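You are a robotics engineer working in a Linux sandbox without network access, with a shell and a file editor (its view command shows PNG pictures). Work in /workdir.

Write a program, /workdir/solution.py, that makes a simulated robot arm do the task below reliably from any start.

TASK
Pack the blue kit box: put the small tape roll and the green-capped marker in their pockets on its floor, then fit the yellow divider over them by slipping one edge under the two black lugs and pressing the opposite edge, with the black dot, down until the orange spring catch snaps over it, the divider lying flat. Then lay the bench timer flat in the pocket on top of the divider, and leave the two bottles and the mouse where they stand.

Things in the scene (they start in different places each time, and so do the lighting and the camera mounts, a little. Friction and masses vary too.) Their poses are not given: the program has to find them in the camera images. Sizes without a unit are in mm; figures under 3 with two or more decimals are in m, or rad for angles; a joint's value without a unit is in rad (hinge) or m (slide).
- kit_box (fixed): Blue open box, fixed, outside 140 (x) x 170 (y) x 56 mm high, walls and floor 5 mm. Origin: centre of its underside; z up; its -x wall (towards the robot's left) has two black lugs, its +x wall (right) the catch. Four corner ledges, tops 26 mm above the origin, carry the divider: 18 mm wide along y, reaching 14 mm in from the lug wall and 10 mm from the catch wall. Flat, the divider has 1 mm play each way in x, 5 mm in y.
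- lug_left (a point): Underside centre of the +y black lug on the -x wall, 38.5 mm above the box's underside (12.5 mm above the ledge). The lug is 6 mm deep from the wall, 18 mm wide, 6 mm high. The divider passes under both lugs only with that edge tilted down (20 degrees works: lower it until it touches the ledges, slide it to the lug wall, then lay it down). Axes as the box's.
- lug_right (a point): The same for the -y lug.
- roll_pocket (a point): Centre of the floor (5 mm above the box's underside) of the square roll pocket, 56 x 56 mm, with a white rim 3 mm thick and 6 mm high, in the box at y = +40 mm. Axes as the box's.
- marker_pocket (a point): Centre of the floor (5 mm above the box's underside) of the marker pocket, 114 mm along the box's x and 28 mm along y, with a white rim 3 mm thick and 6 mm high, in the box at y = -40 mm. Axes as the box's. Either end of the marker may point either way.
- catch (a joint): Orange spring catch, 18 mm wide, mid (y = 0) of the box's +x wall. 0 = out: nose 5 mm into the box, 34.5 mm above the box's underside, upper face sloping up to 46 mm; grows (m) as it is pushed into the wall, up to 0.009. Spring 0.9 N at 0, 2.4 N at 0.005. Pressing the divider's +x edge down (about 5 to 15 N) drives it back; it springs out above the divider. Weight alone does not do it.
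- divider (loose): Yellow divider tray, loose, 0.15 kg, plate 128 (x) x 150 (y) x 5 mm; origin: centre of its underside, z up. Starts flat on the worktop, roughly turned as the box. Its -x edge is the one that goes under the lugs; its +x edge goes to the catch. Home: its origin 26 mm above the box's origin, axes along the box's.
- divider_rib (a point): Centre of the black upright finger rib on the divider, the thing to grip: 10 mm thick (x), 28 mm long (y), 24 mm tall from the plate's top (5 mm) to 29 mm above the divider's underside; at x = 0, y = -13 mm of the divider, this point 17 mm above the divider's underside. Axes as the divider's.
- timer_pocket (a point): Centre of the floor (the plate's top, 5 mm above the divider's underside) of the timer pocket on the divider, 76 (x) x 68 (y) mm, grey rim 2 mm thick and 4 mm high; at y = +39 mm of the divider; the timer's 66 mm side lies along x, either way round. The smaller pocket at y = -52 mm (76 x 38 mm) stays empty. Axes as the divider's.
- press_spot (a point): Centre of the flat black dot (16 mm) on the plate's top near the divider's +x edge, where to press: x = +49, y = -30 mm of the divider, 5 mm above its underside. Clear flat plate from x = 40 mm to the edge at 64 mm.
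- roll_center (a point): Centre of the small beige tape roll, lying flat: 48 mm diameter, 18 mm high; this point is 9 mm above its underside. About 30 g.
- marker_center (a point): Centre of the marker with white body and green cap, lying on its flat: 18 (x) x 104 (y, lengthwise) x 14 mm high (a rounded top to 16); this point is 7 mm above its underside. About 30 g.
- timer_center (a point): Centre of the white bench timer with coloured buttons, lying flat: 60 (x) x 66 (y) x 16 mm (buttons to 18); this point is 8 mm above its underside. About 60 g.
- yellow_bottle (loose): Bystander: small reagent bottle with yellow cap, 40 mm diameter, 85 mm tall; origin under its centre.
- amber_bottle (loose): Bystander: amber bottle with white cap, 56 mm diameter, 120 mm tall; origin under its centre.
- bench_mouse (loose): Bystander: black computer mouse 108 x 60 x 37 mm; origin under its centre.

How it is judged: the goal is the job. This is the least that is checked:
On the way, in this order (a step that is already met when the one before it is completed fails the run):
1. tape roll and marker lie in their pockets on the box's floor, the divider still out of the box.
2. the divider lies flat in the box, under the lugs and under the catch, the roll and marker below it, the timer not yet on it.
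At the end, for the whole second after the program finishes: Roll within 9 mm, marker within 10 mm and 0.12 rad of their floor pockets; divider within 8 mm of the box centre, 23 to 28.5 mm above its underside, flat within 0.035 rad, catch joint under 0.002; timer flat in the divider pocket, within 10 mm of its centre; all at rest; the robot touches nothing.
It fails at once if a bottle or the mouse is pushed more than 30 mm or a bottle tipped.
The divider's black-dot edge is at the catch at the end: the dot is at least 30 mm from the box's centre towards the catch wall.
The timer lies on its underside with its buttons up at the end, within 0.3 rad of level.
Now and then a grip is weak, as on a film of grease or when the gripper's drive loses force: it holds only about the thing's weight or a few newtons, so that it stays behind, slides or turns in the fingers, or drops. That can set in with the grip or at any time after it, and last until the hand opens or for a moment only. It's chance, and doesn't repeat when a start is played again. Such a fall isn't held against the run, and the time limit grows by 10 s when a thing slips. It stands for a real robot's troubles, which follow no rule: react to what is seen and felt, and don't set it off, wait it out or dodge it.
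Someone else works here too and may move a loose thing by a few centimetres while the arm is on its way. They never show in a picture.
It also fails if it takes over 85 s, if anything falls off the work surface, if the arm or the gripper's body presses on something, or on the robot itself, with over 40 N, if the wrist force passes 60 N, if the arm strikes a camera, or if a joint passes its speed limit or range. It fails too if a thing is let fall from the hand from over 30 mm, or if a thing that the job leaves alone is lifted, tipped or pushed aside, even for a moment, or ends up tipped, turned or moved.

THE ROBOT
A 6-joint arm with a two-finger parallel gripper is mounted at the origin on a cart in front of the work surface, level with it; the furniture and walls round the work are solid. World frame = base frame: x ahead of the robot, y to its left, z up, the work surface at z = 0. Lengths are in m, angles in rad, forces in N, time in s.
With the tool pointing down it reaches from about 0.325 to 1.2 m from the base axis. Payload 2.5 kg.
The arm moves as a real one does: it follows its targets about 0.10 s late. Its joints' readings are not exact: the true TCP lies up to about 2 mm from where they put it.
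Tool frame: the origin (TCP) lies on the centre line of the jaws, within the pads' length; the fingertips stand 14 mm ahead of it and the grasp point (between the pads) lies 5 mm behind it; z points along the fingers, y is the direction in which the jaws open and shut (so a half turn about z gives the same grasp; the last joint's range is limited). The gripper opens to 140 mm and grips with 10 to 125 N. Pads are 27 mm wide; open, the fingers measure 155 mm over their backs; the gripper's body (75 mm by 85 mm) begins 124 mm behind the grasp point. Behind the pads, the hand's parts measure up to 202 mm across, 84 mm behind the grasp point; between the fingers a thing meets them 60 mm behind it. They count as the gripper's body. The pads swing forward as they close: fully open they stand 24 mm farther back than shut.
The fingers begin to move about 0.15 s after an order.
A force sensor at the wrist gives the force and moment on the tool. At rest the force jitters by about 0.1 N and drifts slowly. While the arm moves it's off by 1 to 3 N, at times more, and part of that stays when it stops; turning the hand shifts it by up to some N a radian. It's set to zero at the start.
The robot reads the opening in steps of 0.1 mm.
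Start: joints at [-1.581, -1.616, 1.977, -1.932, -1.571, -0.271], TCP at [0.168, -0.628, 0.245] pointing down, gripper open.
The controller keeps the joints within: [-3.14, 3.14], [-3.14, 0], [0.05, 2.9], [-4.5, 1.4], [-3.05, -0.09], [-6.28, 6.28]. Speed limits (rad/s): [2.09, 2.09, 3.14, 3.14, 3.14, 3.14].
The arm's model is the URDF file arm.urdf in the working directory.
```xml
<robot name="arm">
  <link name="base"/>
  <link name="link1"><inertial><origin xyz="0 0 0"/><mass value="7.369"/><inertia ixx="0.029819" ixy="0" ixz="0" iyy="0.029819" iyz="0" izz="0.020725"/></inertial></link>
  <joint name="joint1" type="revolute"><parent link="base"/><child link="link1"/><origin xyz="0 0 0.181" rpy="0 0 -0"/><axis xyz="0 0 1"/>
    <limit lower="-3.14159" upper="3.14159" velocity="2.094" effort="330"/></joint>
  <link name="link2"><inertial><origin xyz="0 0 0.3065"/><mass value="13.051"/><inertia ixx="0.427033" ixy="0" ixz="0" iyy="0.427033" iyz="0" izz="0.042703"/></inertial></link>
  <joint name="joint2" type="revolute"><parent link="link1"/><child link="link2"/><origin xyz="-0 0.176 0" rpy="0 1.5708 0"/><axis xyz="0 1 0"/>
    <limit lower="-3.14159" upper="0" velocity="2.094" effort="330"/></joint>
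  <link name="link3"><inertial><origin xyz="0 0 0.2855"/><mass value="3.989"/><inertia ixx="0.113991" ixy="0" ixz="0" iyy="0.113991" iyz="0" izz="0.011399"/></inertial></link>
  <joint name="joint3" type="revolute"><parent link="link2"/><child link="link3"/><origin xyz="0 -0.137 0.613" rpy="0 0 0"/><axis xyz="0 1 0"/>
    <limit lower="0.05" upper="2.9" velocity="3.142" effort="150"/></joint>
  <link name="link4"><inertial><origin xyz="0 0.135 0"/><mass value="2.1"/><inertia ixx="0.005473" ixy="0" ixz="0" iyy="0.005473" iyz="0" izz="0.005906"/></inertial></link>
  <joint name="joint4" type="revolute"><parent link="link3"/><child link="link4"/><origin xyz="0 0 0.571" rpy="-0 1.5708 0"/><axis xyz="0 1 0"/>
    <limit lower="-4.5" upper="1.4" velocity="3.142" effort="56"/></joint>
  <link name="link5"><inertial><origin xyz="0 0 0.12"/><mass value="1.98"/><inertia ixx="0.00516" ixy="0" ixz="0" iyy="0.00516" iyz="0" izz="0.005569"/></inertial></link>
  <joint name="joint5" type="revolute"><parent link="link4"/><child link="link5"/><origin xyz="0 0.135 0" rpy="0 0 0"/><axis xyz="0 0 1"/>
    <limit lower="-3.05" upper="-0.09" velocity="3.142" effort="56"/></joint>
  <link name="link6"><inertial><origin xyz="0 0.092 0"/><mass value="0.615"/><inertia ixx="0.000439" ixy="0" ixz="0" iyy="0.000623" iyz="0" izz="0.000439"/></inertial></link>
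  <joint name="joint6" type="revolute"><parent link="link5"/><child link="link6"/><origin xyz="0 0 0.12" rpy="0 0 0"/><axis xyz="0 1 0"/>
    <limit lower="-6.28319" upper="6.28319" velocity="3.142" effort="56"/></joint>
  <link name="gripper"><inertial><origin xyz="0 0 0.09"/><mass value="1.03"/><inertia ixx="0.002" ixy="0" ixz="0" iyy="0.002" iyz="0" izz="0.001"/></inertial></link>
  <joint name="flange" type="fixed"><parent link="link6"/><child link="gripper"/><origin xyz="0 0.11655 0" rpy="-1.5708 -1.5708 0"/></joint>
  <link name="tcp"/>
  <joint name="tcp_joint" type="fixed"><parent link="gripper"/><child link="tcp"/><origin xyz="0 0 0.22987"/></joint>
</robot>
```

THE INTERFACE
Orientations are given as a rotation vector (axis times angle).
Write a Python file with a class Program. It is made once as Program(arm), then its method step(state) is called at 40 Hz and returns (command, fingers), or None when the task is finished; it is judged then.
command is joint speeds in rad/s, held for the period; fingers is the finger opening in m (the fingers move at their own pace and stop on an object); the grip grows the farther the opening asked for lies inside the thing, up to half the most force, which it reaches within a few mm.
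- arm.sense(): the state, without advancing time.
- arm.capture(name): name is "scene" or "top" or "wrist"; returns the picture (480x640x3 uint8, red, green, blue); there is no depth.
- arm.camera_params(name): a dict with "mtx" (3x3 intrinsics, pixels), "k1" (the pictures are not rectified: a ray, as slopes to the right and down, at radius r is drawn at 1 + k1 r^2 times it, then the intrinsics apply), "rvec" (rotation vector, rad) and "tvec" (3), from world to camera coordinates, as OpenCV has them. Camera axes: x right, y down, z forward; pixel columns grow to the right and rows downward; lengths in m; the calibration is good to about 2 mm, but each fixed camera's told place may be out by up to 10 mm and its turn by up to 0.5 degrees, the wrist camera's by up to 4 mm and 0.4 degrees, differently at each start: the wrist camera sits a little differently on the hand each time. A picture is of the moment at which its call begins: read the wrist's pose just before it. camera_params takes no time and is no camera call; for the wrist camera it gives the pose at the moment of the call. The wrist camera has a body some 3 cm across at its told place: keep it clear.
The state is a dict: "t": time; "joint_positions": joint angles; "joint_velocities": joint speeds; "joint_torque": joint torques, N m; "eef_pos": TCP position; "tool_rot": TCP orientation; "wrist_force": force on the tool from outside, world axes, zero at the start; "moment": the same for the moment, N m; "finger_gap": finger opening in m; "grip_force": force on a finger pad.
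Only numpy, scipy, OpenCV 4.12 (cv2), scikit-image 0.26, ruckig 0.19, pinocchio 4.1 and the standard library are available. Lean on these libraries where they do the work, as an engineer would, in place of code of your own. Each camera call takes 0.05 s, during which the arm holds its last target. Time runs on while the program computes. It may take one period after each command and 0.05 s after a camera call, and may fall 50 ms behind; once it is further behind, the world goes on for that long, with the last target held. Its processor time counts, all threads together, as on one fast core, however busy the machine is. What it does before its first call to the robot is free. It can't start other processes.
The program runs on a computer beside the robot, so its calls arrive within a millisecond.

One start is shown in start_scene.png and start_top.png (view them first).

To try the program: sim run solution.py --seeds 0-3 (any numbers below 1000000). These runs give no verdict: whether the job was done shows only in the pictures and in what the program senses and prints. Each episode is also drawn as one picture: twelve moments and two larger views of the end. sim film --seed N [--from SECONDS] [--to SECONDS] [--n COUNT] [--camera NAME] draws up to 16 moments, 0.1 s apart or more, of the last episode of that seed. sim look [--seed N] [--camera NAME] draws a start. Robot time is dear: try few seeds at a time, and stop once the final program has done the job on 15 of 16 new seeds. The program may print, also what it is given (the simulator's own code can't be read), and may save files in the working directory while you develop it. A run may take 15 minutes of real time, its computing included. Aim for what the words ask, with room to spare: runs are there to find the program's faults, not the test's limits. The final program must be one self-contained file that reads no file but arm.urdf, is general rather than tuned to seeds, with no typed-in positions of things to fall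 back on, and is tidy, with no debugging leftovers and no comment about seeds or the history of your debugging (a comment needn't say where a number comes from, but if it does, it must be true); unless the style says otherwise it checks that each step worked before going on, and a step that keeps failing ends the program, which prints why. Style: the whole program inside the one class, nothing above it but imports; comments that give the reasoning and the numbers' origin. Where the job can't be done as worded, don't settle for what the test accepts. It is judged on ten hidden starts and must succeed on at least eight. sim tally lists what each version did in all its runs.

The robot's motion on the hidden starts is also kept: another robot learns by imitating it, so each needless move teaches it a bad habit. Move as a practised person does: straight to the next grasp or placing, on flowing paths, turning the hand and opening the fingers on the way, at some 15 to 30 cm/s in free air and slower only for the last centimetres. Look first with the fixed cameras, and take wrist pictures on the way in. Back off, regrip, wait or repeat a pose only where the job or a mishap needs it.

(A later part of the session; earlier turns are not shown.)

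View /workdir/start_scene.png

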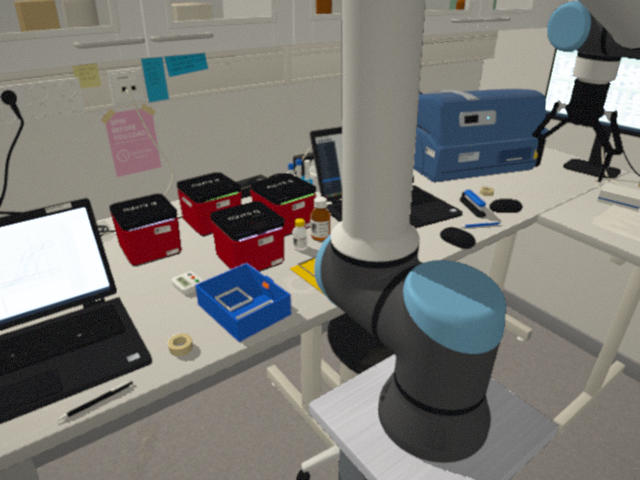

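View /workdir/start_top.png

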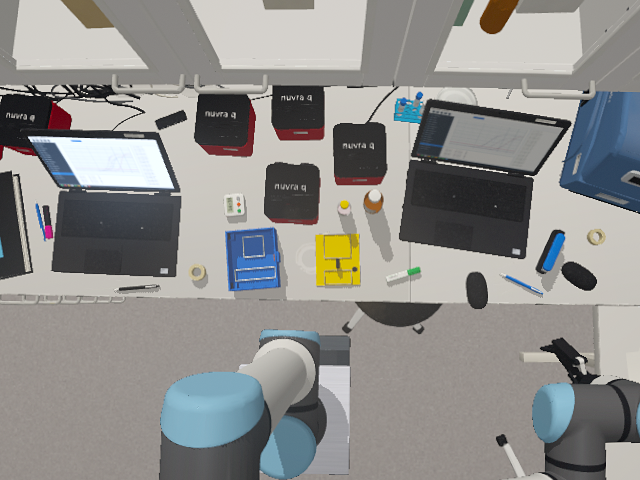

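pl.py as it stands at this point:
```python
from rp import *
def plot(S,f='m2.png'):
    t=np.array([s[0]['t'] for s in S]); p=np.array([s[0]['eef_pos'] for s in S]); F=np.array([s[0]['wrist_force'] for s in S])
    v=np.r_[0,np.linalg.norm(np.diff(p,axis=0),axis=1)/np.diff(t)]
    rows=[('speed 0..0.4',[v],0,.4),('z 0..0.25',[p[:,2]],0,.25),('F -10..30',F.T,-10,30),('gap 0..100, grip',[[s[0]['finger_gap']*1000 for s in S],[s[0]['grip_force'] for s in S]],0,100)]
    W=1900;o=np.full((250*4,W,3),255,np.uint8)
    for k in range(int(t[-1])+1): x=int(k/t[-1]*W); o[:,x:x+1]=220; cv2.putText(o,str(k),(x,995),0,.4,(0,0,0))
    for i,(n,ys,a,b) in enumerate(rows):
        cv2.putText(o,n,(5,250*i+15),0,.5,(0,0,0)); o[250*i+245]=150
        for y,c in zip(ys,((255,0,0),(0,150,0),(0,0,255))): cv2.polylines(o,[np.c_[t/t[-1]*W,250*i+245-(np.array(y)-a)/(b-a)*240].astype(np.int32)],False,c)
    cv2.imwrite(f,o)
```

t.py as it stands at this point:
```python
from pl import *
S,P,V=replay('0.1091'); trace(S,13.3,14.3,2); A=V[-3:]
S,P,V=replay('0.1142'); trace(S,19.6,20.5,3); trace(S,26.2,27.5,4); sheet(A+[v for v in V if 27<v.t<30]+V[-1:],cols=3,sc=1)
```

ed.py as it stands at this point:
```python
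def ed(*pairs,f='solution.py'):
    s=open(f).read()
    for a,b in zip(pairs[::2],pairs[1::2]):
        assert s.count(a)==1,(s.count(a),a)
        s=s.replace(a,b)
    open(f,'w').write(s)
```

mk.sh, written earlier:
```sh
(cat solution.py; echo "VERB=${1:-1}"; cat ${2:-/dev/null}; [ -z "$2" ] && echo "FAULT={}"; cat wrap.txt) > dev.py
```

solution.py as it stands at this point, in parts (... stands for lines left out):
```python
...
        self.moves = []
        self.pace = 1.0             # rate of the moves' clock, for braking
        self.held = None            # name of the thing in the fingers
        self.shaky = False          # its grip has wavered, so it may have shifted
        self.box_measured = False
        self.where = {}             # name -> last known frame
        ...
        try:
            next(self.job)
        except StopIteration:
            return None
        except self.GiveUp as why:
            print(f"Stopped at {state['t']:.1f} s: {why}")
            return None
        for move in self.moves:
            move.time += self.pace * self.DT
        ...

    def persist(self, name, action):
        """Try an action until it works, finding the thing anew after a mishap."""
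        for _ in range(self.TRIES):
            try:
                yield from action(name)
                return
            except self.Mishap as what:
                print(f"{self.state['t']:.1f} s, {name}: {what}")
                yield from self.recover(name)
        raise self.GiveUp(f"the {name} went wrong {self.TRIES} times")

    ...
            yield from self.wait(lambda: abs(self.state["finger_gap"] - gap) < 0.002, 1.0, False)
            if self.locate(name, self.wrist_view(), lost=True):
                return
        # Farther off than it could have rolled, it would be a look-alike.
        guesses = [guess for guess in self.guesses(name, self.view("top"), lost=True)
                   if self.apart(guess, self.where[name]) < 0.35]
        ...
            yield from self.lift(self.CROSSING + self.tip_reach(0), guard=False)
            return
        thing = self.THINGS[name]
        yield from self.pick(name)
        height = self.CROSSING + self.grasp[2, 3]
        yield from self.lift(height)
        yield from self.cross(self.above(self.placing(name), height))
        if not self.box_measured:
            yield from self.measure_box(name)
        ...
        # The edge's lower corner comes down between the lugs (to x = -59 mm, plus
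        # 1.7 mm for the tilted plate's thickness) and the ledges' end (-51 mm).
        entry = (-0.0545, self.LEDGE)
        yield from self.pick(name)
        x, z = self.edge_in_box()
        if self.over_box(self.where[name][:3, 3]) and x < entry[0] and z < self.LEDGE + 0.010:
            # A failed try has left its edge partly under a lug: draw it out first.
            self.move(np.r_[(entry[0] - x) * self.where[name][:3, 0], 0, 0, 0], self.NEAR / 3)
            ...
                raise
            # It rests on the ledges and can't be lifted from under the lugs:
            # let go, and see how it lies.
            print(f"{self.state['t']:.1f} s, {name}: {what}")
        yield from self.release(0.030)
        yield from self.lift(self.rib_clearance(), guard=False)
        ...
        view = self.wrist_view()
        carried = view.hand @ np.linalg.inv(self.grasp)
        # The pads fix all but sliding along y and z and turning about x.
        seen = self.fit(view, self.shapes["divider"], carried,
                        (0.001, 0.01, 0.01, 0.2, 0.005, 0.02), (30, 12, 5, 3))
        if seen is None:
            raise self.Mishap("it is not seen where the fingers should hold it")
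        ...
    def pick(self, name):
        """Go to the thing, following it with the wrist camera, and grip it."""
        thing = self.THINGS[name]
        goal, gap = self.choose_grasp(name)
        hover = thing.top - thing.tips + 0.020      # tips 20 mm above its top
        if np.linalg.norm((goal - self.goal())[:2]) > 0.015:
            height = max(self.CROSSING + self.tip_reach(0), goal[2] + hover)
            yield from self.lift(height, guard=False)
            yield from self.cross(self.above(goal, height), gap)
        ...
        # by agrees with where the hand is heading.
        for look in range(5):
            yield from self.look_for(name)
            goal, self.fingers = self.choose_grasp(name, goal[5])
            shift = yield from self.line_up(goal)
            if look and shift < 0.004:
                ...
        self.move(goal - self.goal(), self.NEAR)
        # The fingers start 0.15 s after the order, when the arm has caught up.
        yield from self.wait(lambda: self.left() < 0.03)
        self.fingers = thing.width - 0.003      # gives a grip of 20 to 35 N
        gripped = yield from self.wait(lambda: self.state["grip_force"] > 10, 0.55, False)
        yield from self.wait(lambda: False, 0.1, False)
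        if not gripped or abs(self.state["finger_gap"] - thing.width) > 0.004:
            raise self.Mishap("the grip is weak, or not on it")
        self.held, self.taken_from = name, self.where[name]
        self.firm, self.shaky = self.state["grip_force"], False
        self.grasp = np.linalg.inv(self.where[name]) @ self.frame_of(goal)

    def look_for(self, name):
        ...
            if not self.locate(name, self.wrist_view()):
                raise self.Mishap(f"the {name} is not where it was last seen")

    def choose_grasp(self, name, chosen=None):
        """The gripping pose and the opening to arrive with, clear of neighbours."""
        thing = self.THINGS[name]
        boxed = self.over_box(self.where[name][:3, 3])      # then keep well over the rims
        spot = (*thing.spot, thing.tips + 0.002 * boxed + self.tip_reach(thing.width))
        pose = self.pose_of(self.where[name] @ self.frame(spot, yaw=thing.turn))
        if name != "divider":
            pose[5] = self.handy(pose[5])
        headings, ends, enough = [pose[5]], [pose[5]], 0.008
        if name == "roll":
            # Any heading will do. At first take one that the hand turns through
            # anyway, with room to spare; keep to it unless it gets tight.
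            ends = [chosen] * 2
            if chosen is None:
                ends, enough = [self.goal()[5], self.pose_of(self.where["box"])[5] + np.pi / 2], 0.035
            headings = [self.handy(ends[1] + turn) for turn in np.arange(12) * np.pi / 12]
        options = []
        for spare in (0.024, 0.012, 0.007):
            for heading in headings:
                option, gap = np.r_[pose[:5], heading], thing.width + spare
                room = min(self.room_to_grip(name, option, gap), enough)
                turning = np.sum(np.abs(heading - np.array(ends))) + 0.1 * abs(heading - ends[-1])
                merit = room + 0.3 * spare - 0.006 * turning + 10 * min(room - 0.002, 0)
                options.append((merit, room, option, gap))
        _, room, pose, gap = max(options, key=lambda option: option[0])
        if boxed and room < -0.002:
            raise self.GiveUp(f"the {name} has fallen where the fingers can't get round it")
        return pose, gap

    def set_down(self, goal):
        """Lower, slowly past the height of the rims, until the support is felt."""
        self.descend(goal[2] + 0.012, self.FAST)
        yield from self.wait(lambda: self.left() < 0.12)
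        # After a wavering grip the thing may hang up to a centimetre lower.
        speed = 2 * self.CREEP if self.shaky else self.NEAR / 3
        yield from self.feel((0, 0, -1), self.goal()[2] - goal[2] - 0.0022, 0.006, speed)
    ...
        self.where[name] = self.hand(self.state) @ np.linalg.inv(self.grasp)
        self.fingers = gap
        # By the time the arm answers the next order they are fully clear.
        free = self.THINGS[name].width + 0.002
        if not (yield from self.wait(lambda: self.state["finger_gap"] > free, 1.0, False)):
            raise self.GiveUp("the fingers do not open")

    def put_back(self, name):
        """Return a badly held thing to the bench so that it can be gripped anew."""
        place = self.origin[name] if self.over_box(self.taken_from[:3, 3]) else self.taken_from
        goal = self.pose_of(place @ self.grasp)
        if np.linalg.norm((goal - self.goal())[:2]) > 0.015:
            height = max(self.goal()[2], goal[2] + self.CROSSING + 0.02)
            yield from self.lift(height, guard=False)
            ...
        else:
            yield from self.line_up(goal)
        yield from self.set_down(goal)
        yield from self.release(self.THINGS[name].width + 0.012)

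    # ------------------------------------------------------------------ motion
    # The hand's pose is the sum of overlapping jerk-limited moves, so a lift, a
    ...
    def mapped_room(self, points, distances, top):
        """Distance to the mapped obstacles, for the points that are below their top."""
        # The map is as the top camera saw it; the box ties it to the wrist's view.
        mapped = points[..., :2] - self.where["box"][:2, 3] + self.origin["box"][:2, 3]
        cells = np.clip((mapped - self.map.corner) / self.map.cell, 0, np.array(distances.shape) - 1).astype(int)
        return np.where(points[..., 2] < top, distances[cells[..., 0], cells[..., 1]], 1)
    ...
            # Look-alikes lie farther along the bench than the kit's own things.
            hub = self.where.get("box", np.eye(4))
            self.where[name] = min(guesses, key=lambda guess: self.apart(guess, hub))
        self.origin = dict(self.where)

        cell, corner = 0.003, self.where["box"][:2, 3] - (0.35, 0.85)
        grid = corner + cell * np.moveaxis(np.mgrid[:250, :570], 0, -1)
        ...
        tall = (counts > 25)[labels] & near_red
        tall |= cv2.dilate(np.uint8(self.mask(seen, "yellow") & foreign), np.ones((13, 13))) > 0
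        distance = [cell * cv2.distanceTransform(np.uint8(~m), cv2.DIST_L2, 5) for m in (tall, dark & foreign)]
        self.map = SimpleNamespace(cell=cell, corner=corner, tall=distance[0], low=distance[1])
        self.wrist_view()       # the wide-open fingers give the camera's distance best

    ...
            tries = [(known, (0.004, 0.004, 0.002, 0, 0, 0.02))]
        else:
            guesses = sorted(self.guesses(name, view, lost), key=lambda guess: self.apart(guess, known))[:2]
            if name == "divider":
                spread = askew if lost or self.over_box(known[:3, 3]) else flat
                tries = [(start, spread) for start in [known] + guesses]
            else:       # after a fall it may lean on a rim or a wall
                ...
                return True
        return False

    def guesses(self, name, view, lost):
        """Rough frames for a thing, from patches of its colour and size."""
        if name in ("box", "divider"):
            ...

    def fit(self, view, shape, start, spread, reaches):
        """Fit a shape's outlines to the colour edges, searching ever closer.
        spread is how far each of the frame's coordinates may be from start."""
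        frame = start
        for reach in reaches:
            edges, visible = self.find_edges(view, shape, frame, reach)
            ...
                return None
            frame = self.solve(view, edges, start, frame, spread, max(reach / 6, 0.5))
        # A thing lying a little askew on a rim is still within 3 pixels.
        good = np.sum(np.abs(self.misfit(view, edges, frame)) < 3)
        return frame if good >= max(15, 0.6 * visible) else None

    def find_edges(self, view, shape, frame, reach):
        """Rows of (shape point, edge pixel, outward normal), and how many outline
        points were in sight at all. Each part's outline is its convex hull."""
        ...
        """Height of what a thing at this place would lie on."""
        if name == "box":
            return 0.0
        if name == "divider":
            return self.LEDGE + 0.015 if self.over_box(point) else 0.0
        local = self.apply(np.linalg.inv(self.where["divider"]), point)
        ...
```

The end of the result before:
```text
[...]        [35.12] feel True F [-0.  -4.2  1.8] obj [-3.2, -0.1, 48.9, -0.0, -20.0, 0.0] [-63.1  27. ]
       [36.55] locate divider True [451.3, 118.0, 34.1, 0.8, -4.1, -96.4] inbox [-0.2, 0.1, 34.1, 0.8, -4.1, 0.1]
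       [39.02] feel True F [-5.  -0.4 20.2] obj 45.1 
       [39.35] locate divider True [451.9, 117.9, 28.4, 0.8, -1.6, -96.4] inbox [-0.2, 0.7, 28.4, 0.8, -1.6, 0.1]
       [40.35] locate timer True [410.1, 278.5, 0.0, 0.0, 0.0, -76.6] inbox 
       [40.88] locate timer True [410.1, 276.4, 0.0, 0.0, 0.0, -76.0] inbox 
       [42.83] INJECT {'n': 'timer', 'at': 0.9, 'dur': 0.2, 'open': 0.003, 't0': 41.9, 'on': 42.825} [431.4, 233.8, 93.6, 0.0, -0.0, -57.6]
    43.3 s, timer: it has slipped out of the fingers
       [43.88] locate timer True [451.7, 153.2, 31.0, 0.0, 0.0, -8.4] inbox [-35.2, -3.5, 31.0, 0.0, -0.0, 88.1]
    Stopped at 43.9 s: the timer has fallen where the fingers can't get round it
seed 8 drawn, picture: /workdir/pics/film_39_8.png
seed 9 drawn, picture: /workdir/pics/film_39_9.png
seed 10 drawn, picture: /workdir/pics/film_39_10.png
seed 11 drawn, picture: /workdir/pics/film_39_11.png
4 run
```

```bash
cd /workdir; cat > t.py <<'E'
from pl import *
S,P,V=replay('0.1150'); A=V[-4:-1]
S,P,V=replay('0.0973'); A+=[v for v in V if 22<v.t<25.1][:4]+[v for v in V if 25<v.t<26][:1]
S,P,V=replay('0.1142'); sheet(A+V[-1:],cols=3,sc=1)
E
python3 t.py
```

View /workdir/m.png

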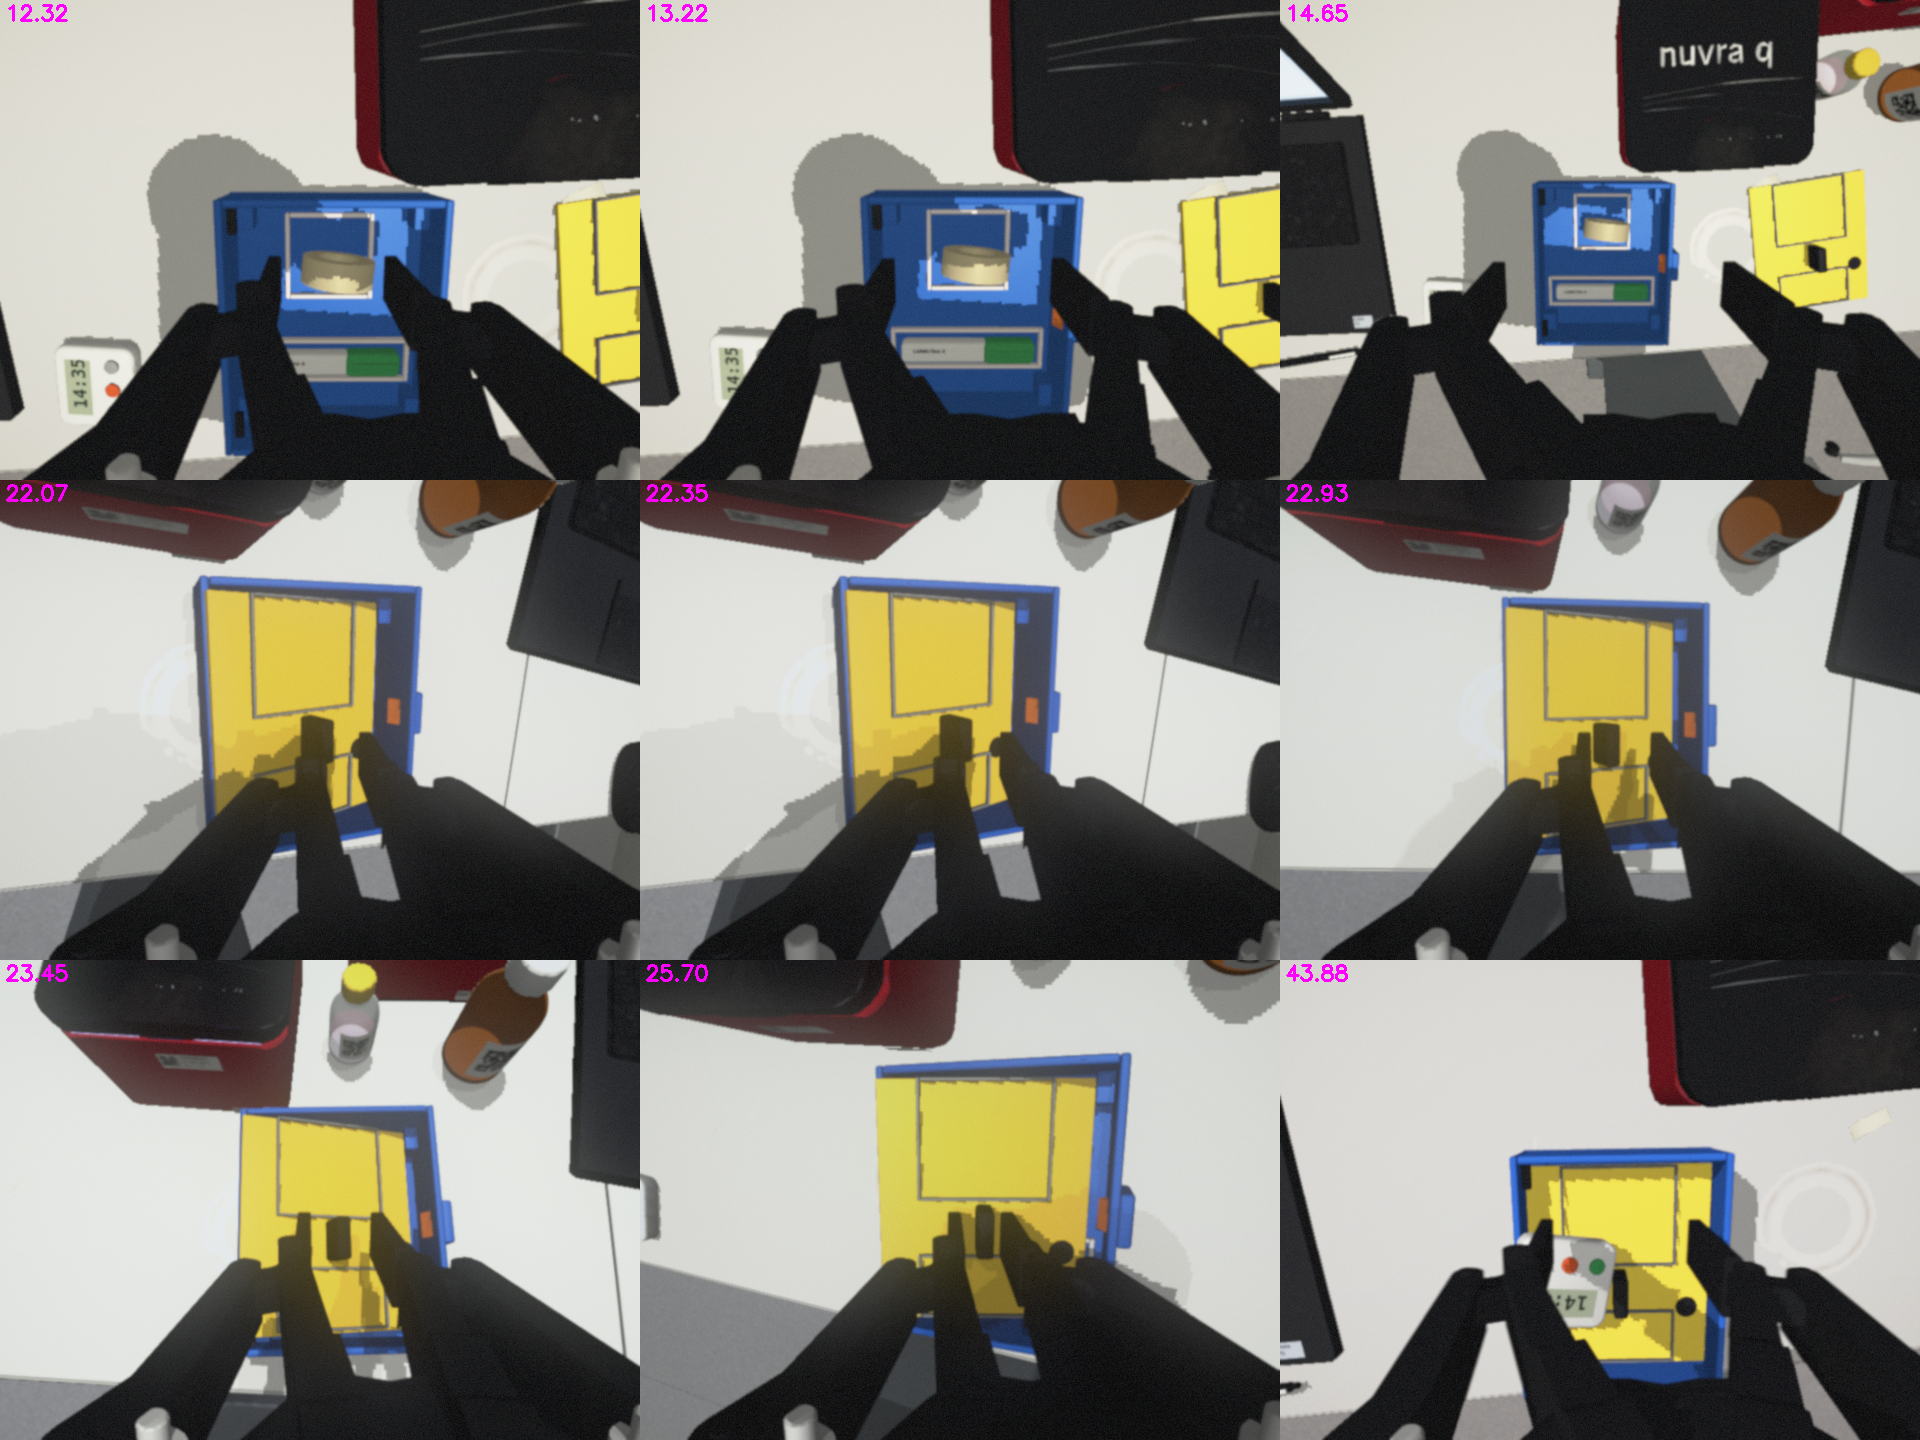

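```bash
cd /workdir; python3 - <<'E'
from ed import ed
s=open('solution.py').read()
def between(a,b): i=s.index(a); return s[i:s.index(b,i)]
ed(between('        for _ in range(self.TRIES):','        # Farther off than'),
'''        for attempt in range(self.TRIES):
            try:
                if attempt:
                    yield from self.recover(name)
                yield from action(name)
                return
            except self.Mishap as what:
                self.report(name, what)
        raise self.GiveUp(f"the {name} went wrong {self.TRIES} times")

    def report(self, name, what):
        print(f"{self.state['t']:.1f} s, {name}: {what}")

    def recover(self, name):
        """Stop, put back what is still in the hand, and find the thing again."""
        yield from self.brake()
        if self.held:
            yield from self.put_back(name)
        # Look from here, then from over the walls with the fingers out of the
        # way, then from high up, and last with the top camera.
        for tips, gap in ((0, self.width + 0.012), (self.CROSSING, 0.09), (0.20, 0.12)):
            if self.rise(tips + self.tip_reach(0)):
                yield from self.settle(guard=False)
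            self.fingers = max(gap, self.state["finger_gap"])
            yield from self.wait(lambda: self.state["finger_gap"] > gap - 0.002, 1.0, guard=False)
            view = self.wrist_view()
            if self.locate(name, view, lost=True):
                return
            if name == "roll" and tips:
                yield from self.topple_roll(view)
''',
'''            print(f"{self.state['t']:.1f} s, {name}: {what}")
        yield from self.release(0.030)''','''            self.report(name, what)
        yield from self.release(0.030)''',
'''        yield from self.pick(name)
        height =''','''        yield from self.pick(name)
        if self.width != thing.width:
            raise self.Mishap("it could only be gripped crosswise, and needs a new grip")
        height =''',
'''        goal, gap = self.choose_grasp(name)
''','''        goal, gap, _ = self.choose_grasp(name)
''',
'goal, self.fingers = self.choose_grasp','goal, self.fingers, self.width = self.choose_grasp',
'self.fingers = thing.width - 0.003 ','self.fingers = self.width - 0.003 ',
'abs(self.state["finger_gap"] - thing.width) > 0.004','abs(self.state["finger_gap"] - self.width) > 0.004',
'''        self.held, self.taken_from = name, self.where[name]
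        self.firm, self.shaky = self.state["grip_force"], False
''','''        self.held, self.firm, self.shaky = name, self.state["grip_force"], False
        if not self.over_box(goal[:3]):
            self.bench[name] = self.where[name]
''',
between('    def choose_grasp','    def set_down'),
'''    def choose_grasp(self, name, chosen=None):
        """The gripping pose, the opening to arrive with and the width gripped,
        clear of neighbours. chosen is the heading of an earlier choice."""
        thing = self.THINGS[name]
        boxed = self.over_box(self.where[name][:3, 3])      # then keep well over the rims
        spot = (*thing.spot, thing.tips + 0.002 * boxed + self.tip_reach(thing.width))
        pose = self.pose_of(self.where[name] @ self.frame(spot, yaw=thing.turn))
        if name != "divider":
            pose[5] = self.handy(pose[5])
        grips, ends, enough = [(pose[5], thing.width)], [pose[5]], 0.008
        if name == "roll":
            # Any heading will do. At first take one that the hand turns through
            # anyway, with room to spare; keep to it unless it gets tight.
            ends = [chosen] * 2
            if chosen is None:
                ends, enough = [self.goal()[5], self.pose_of(self.where["box"])[5] + np.pi / 2], 0.035
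            grips = [(self.handy(ends[1] + turn), thing.width) for turn in np.arange(12) * np.pi / 12]
        elif name == "timer" and boxed:
            grips.append((self.handy(pose[5] + np.pi / 2), 2 * thing.half[0]))
        options = []
        for spare in (0.024, 0.012, 0.007):
            for heading, width in grips:
                option = np.r_[pose[:5], heading]
                room = min(self.room_to_grip(name, option, width + spare), enough)
                turning = np.sum(np.abs(heading - np.array(ends))) + 0.1 * abs(heading - ends[-1])
                # Room counts most, and under 2 mm of it overrides all else.
                merit = room + 0.3 * spare - 0.006 * turning + 10 * min(room - 0.002, 0)
                options.append((merit, room, option, width + spare, width))
        _, room, *grasp = max(options, key=lambda option: option[0])
        if boxed and room < -0.002:
            raise self.GiveUp(f"the {name} has fallen where the fingers can't get round it")
        return grasp

''',
'free = self.THINGS[name].width + 0.002','free = self.width + 0.002',
between('        place = self.origin[name] if','        if np.linalg.norm((goal - self.goal())[:2]) > 0.015:\n            height = max(self.goal()'),
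'''        # For the timer, the place that the divider has left is the roomiest.
        goal = self.pose_of(self.bench["divider" if name == "timer" else name] @ self.grasp)
        if name != "divider":
            goal[5] = self.handy(goal[5])
''',
'''        yield from self.release(self.THINGS[name].width + 0.012)
''','''        yield from self.release(self.width + 0.012)

    def topple_roll(self, view):
        """If the roll has landed on its edge, push it over with shut fingers."""
        floor = self.support(self.where["roll"][:3, 3], "roll")
        for centre, angle in self.patches(view, "beige", floor + 0.030, (0.015, 0.036), (0.042, 0.064)):
            # Push 38 mm up its 48 mm face, from the side that has room for the
            # fingers and leaves room for the roll.
            pose = np.r_[centre, floor + 0.038 + self.tip_reach(0), 0, 0, self.handy(angle)]
            across = np.r_[-np.sin(angle), np.cos(angle), 0, 0, 0, 0]
            room, way = max(((min(self.room_to_grip("roll", pose + step * way, 0) for step in (-0.026, 0.040)), way)
                             for way in (across, -across)), key=lambda option: option[0])
            start = pose - 0.026 * way
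            if self.room_to_grip("roll", start, 0) < 0.002:
                continue
            self.fingers = 0.0
            yield from self.cross(self.above(start, self.goal()[2]))
            yield from self.wait(lambda: self.state["finger_gap"] < 0.002 and self.left() < 0.1, 1.0)
            self.descend(start[2], self.NEAR)
            yield from self.wait(lambda: self.left() < 0.1)
            self.move(0.026 * way, self.NEAR / 2)
            yield from self.settle()
            yield from self.lift(self.CROSSING + self.tip_reach(0))
            self.where["roll"] = self.lying(self.frame_of(pose), "roll")
            raise self.Mishap("it stood on its edge and has been pushed over")
''',
'''        self.origin = dict(self.where)
''','''        self.bench = dict(self.where)       # places to put things back
''','self.origin["box"][:2, 3]','self.map.box',
'SimpleNamespace(cell=cell, corner=corner, tall','SimpleNamespace(cell=cell, corner=corner, box=self.where["box"][:2, 3],\n                                   tall',
'''        self.shaky = False  ''','''        self.width = 0.0            # what the fingers last went to grip measures
        self.shaky = False  ''',
'''        goal, gap, _ = self.choose''','''        goal, gap, self.width = self.choose''',
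between('            if name == "divider":\n                spread','    def guesses'),
'''            if name != "divider":       # after a fall it may lean on a rim or a wall
                tries = [(start, flat) for start in guesses + [self.lying(known, name)]]
                tries += [(start, askew) for start in guesses]
            elif lost:                  # it may lean either way, on the box or in it
                tries = [(start @ self.frame((0, 0, 0), pitch=lean), askew)
                         for start in [self.lying(known, name)] + guesses for lean in (0, -0.3, 0.3)]
            else:
                tries = [(start, askew if known[2, 3] > 0 else flat) for start in [known] + guesses]
        reaches = (30, 12, 4, 3) if name in ("box", "divider") else (8, 4, 3)
        fits = []
        for start, spread in tries:
            seen, match = self.fit(view, self.shapes[name], start, spread, reaches)
            if seen is not None and seen[2, 2] > np.cos(0.6):
                fits.append((match, seen))
                if not lost:
                    break
        if not fits:
            return False
        seen = max(fits, key=lambda fit: fit[0])[1]
        # Only the divider is large enough for its height and tilt to be trusted.
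        self.where[name] = seen if name == "divider" and seen[2, 3] > 0.007 else self.lying(seen, name)
        return True

''',
'seen = self.fit(view, self.shapes["divider"], carried,\n                        (','seen, _ = self.fit(view, self.shapes["divider"], carried,\n                           (',
'''                return None
            frame = self.solve''','''                return None, 0
            frame = self.solve''',
between('        good = np.sum','    def find_edges'),'''        misfit = np.abs(self.misfit(view, edges, frame))
        return frame if np.sum(misfit < 3) >= max(15, 0.6 * visible) else None, np.sum(misfit < 1)

''',
'''may be from start."""''','''may be from start.
        Returns the frame (None if it doesn't fit) and how many edges match closely."""''')
E
cat > t.py <<'E'
from pl import *
S,P,V=replay('0.0973')
for v in [v for v in V if 22<v.t<26.2]:
    P.where=dict(v.where); t=time.process_time(); r=P.locate('divider',v,True); print(v.t,r,mm(P,np.linalg.inv(P.where['box'])@P.where['divider']),time.process_time()-t)
S,P,V=replay('0.1150')
for v in V[-4:-1]: print(P.patches(v,"beige", .035, (0.015, 0.036), (0.042, 0.064)))
E
python3 t.py;sh mk.sh 1 f1.txt; sim run dev.py --seeds 9-11 | grep -v -e picked -e bow -e 'locate box True' -e 'locate marker True'| cut -c1-170
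```

```text
22.075 True [-7.   2.2 39.4  0.6 18.9 -0.1] 0.1874195649999999
22.35 True [-7.   2.1 39.6  0.5 18.9 -0.1] 0.19093460800000006
22.925 True [-7.3  1.9 37.6  0.6 18.7 -0. ] 0.18410214300000005
23.45 True [-7.5  2.2 37.7 -0.7 18.3 -0.4] 0.18742485600000003
24.125 True [-8.1  2.1 38.  -1.4 18.7 -0.3] 0.1801675760000001
24.925 True [-7.9  1.4 37.2  0.3 19.1 -0.2] 0.19414229300000008
25.7 True [-7.7  1.5 37.8  0.3 19.  -0.2] 0.20019635400000002
26.025 True [-7.7  1.5 38.2  0.2 19.1 -0.2] 0.1798364750000001
26.15 True [-7.6  1.5 38.3  0.2 19.4 -0.2] 0.2016058300000001
[(array([0.5, 0.1]), np.float64(1.3883183931154301))]
[(array([0.5, 0.1]), np.float64(1.3668450589300123))]
[(array([0.5, 0.1]), np.float64(1.4275430275467713))]
seed 9: ran (40.8 s, 0.15 s of it while the program computed)
  peaks (forces smoothed over 0.04 s; joint_speed as a share of its limit): {'wrist_N': 20.14, 'joint_speed': 0.57}; upsets: ['roll was moved 22 mm at 10.9 s']
  printed:
    log 0.0973
       [4.62] INJECT {'n': 'marker', 'at': 1.1, 'dur': 0.2, 'open': 0.003, 't0': 3.525, 'on': 4.625} [425.3, -203.9, 98.6, -0.0, 0.0, -92.2]
    5.0 s, marker: it has slipped out of the fingers
       [9.15] feel True F [-1.3  1.1  6.9] obj [0.0, -40.0, 5.1, 0.0, 0.0, -90.0] 
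       [11.50] locate roll True [617.6, 169.8, 0.0, 0.0, 0.0, -8.4] inbox 
       [12.20] locate roll True [616.5, 169.4, 0.0, 0.0, -0.0, 12.5] inbox 
       [17.05] feel True F [-0.7  0.4  6.8] obj [0.1, 40.1, 5.1, -0.0, 0.0, 173.5] 
       [17.60] locate roll True [500.7, -99.5, 5.0, 0.0, 0.0, -4.5] inbox [-0.5, 41.1, 5.0, 0.0, -0.0, 81.6]
       [18.62] locate divider True [461.6, 110.8, 0.0, 0.0, 0.0, -84.1] inbox 
       [19.10] locate divider True [461.7, 109.7, 0.0, 0.0, 0.0, -84.2] inbox 
       [21.40] INJECT {'n': 'divider', 'at': 1.2, 'dur': 0.2, 'open': 0.003, 't0': 20.175, 'on': 21.4} [447.5, -19.6, 122.4, -12.2, -0.0, 4.6]
       [21.55] inhand [0.0, 0.0, 0.0, 0.0, -0.0, 0.0]
    21.9 s, divider: it has slipped out of the fingers
       [22.35] locate divider True [461.6, -95.5, 39.5, 0.4, 18.9, -86.4] inbox [-7.1, 2.4, 39.5, 0.4, 18.9, -0.3]
       [22.75] locate divider True [461.6, -95.5, 39.5, 0.4, 19.0, -86.4] inbox [-7.1, 2.4, 39.5, 0.4, 19.0, -0.3]
       [23.52] locate divider True [460.9, -94.8, 38.6, 0.2, 19.6, -86.5] inbox [-7.9, 1.7, 38.6, 0.2, 19.6, -0.4]
       [25.62] inhand [0.0, 0.0, 0.0, 0.0, 0.0, 0.0]
       [26.90] feel True F [-0.5 -0.2  3.8] obj [5.7, 0.2, 48.9, 0.0, -20.0, -0.0] [-54.4  27.2]
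       [27.82] feel True F [ 0.7 -3.7  0.2] obj [-3.5, 0.2, 50.0, 0.0, -20.0, -0.0] [-63.5  28.1]
       [29.25] locate divider True [459.5, -102.3, 31.9, 0.8, -5.0, -85.9] inbox [-0.5, -0.2, 31.9, 0.8, -5.0, 0.2]
       [31.52] feel True F [-4.2  3.6 20.3] obj 45.1 
       [31.85] locate divider True [459.9, -102.1, 26.6, 0.7, -0.6, -85.8] inbox [-0.6, 0.2, 26.6, 0.7, -0.6, 0.4]
       [33.70] locate timer True [405.3, 279.6, 0.0, 0.0, 0.0, -96.2] inbox 
       [34.25] locate timer True [405.1, 278.7, 0.0, 0.0, 0.0, -95.8] inbox 
       [38.55] feel True F [-0.6  0.3  3.9] obj [-0.9, 39.2, 31.5, -0.0, -0.0, 90.4] 
       [39.05] locate timer True [498.2, -99.5, 31.0, 0.0, -0.0, 4.1] inbox [-0.7, 38.6, 31.0, 0.0, -0.0, 90.2]
seed 10: ran (15.9 s)
  peaks (forces smoothed over 0.04 s; joint_speed as a share of its limit): {'wrist_N': 6.12, 'joint_speed': 0.57}
  printed:
    log 0.1150
       [7.20] feel True F [-0.9  0.2  3.7] obj [-0.0, -40.0, 5.2, -0.0, -0.0, -90.0] 
       [8.80] locate roll True [638.1, 175.8, 0.0, 0.0, -0.0, 0.9] inbox 
       [9.28] locate roll True [637.8, 175.6, 0.0, 0.0, -0.0, 1.8] inbox 
       [11.28] INJECT {'n': 'roll', 'at': 1.0, 'dur': 0.2, 'open': 0.003, 't0': 10.275, 'on': 11.275} [582.1, 146.0, 96.9, 0.0, -0.0, -39.6]
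    11.7 s, roll: it has slipped out of the fingers
       [12.22] locate roll False [508.5, 107.1, 5.0, 0.0, -0.0, 59.7] inbox [-2.7, 44.4, 5.0, 0.0, -0.0, 154.3]
       [13.12] locate roll False [508.5, 107.1, 5.0, 0.0, -0.0, 59.7] inbox [-2.7, 44.4, 5.0, 0.0, -0.0, 154.3]
       [14.50] locate roll False [508.5, 107.1, 5.0, 0.0, -0.0, 59.7] inbox [-2.7, 44.4, 5.0, 0.0, -0.0, 154.3]
    Stopped at 14.5 s: the roll is nowhere to be seen the right way up
seed 11: ran (54.77 s, 0.12 s of it while the program computed)
  peaks (forces smoothed over 0.04 s; joint_speed as a share of its limit): {'wrist_N': 32.99, 'joint_speed': 0.71}
  printed:
    log 0.1142
       [5.08] INJECT {'n': 'marker', 'at': 1.8, 'dur': 0.2, 'open': 0.003, 't0': 3.25, 'on': 5.075} [400.3, -54.1, 98.6, 0.0, -0.0, -91.1]
    5.5 s, marker: it has slipped out of the fingers
       [10.85] feel True F [-2.  -0.4  5.9] obj [0.0, -40.0, 4.9, 0.0, -0.0, -90.0] 
    11.4 s, marker: it is not seen in its pocket
       [12.97] locate roll True [628.2, 196.2, 0.0, 0.0, 0.0, -14.9] inbox 
       [13.53] locate roll True [626.9, 195.4, 0.0, 0.0, -0.0, 6.4] inbox 
       [17.15] feel True F [-3.9 -0.1  9.9] obj [0.0, 40.0, 5.1, -0.0, -0.0, 132.7] 
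       [17.73] locate roll True [490.8, 113.5, 5.0, 0.0, -0.0, 0.3] inbox [-0.2, 39.9, 5.0, 0.0, -0.0, 96.9]
       [18.80] locate divider True [450.0, -105.3, 0.0, 0.0, 0.0, -95.1] inbox 
       [19.25] locate divider True [450.9, -102.6, 0.0, 0.0, 0.0, -95.0] inbox 
       [21.77] inhand [-0.0, 0.0, 0.0, 0.0, 0.0, 0.0]
       [22.35] INJECT {'n': 'divider', 'at': 2.0, 'dur': 0.2, 'open': 0.003, 't0': 20.35, 'on': 22.35} [438.2, 121.9, 87.7, -20.0, 0.0, -6.5]
       [22.75] feel True F [-3.8 11.5 20.3] obj [5.7, 0.1, 52.1, 0.0, -20.0, -0.0] [-54.6  30.4]
       [22.75] inhand [-2.5, -0.5, -9.5, 0.5, 0.3, -0.5]
    22.8 s, divider: it has slipped in the fingers
       [25.68] feel True F [-2.9  2.2 11.2] obj [219.1, 25.0, 0.5, 0.0, -0.0, 1.5] [155.1   0.7]
       [25.90] locate divider True [451.1, -105.5, 0.0, 0.0, 0.0, -94.4] inbox 
       [26.34] locate divider True [451.0, -105.4, 0.0, 0.0, 0.0, -94.5] inbox 
       [26.47] locate divider True [450.9, -105.5, 0.0, 0.0, 0.0, -94.5] inbox 
       [29.02] inhand [0.0, 0.0, 0.0, 0.0, -0.0, 0.0]
       [30.42] feel True F [-0.8 -0.4  4. ] obj [5.7, 0.0, 48.0, 0.0, -20.0, -0.0] [-54.5  26.3]
       [31.24] feel True F [-0.2 -3.5  0.7] obj [-3.1, -0.1, 48.8, -0.0, -20.0, 0.0] [-63.  27.]
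       [32.67] locate divider True [451.3, 118.0, 34.1, 0.7, -3.9, -96.3] inbox [-0.2, 0.1, 34.1, 0.7, -3.9, 0.2]
       [35.12] feel True F [-4.8 -0.1 20.4] obj 45.1 
       [35.44] locate divider True [451.8, 118.0, 28.4, 0.8, -1.6, -96.4] inbox [-0.2, 0.7, 28.4, 0.8, -1.6, 0.2]
       [36.44] locate timer True [410.1, 278.5, 0.0, 0.0, 0.0, -76.5] inbox 
       [36.97] locate timer True [410.1, 276.4, 0.0, 0.0, 0.0, -76.0] inbox 
       [38.92] INJECT {'n': 'timer', 'at': 0.9, 'dur': 0.2, 'open': 0.003, 't0': 37.9917, 'on': 38.9167} [431.4, 233.8, 93.6, 0.0, -0.0, -57.6]
    39.3 s, timer: it has slipped out of the fingers
       [39.84] locate timer True [459.2, 158.6, 31.0, 0.0, 0.0, -16.8] inbox [-41.5, 3.4, 31.0, 0.0, -0.0, 79.7]
       [41.17] locate timer True [457.3, 157.4, 31.0, 0.0, 0.0, -16.2] inbox [-40.0, 1.6, 31.0, 0.0, -0.0, 80.4]
       [41.42] locate timer True [458.5, 156.7, 31.0, 0.0, 0.0, -16.7] inbox [-39.5, 2.9, 31.0, 0.0, -0.0, 79.8]
    42.5 s, timer: it could only be gripped crosswise, and needs a new grip
       [46.74] feel False F [ 0.4 -0.   0.2] obj [221.9, 25.1, -3.5, 0.0, -0.0, -178.0] 
       [46.97] locate timer True [450.8, -104.7, 0.0, 0.0, -0.0, 85.9] inbox 
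       [47.32] locate timer True [448.7, -104.0, 0.0, 0.0, -0.0, 86.0] inbox 
       [48.64] locate timer True [449.3, -103.5, 0.0, 0.0, -0.0, 85.0] inbox 
       [52.49] feel True F [-1.7  0.1  5. ] obj [-0.3, 39.6, 31.4, 0.0, -0.0, -89.8] 
       [52.99] locate timer True [490.1, 113.6, 31.0, 0.0, -0.0, 174.1] inbox [-0.2, 39.2, 31.0, 0.0, 0.0, -89.4]
seed 9 drawn, picture: /workdir/pics/film_42_9.png
seed 10 drawn, picture: /workdir/pics/film_42_10.png
seed 11 drawn, picture: /workdir/pics/film_42_11.png
3 run
```

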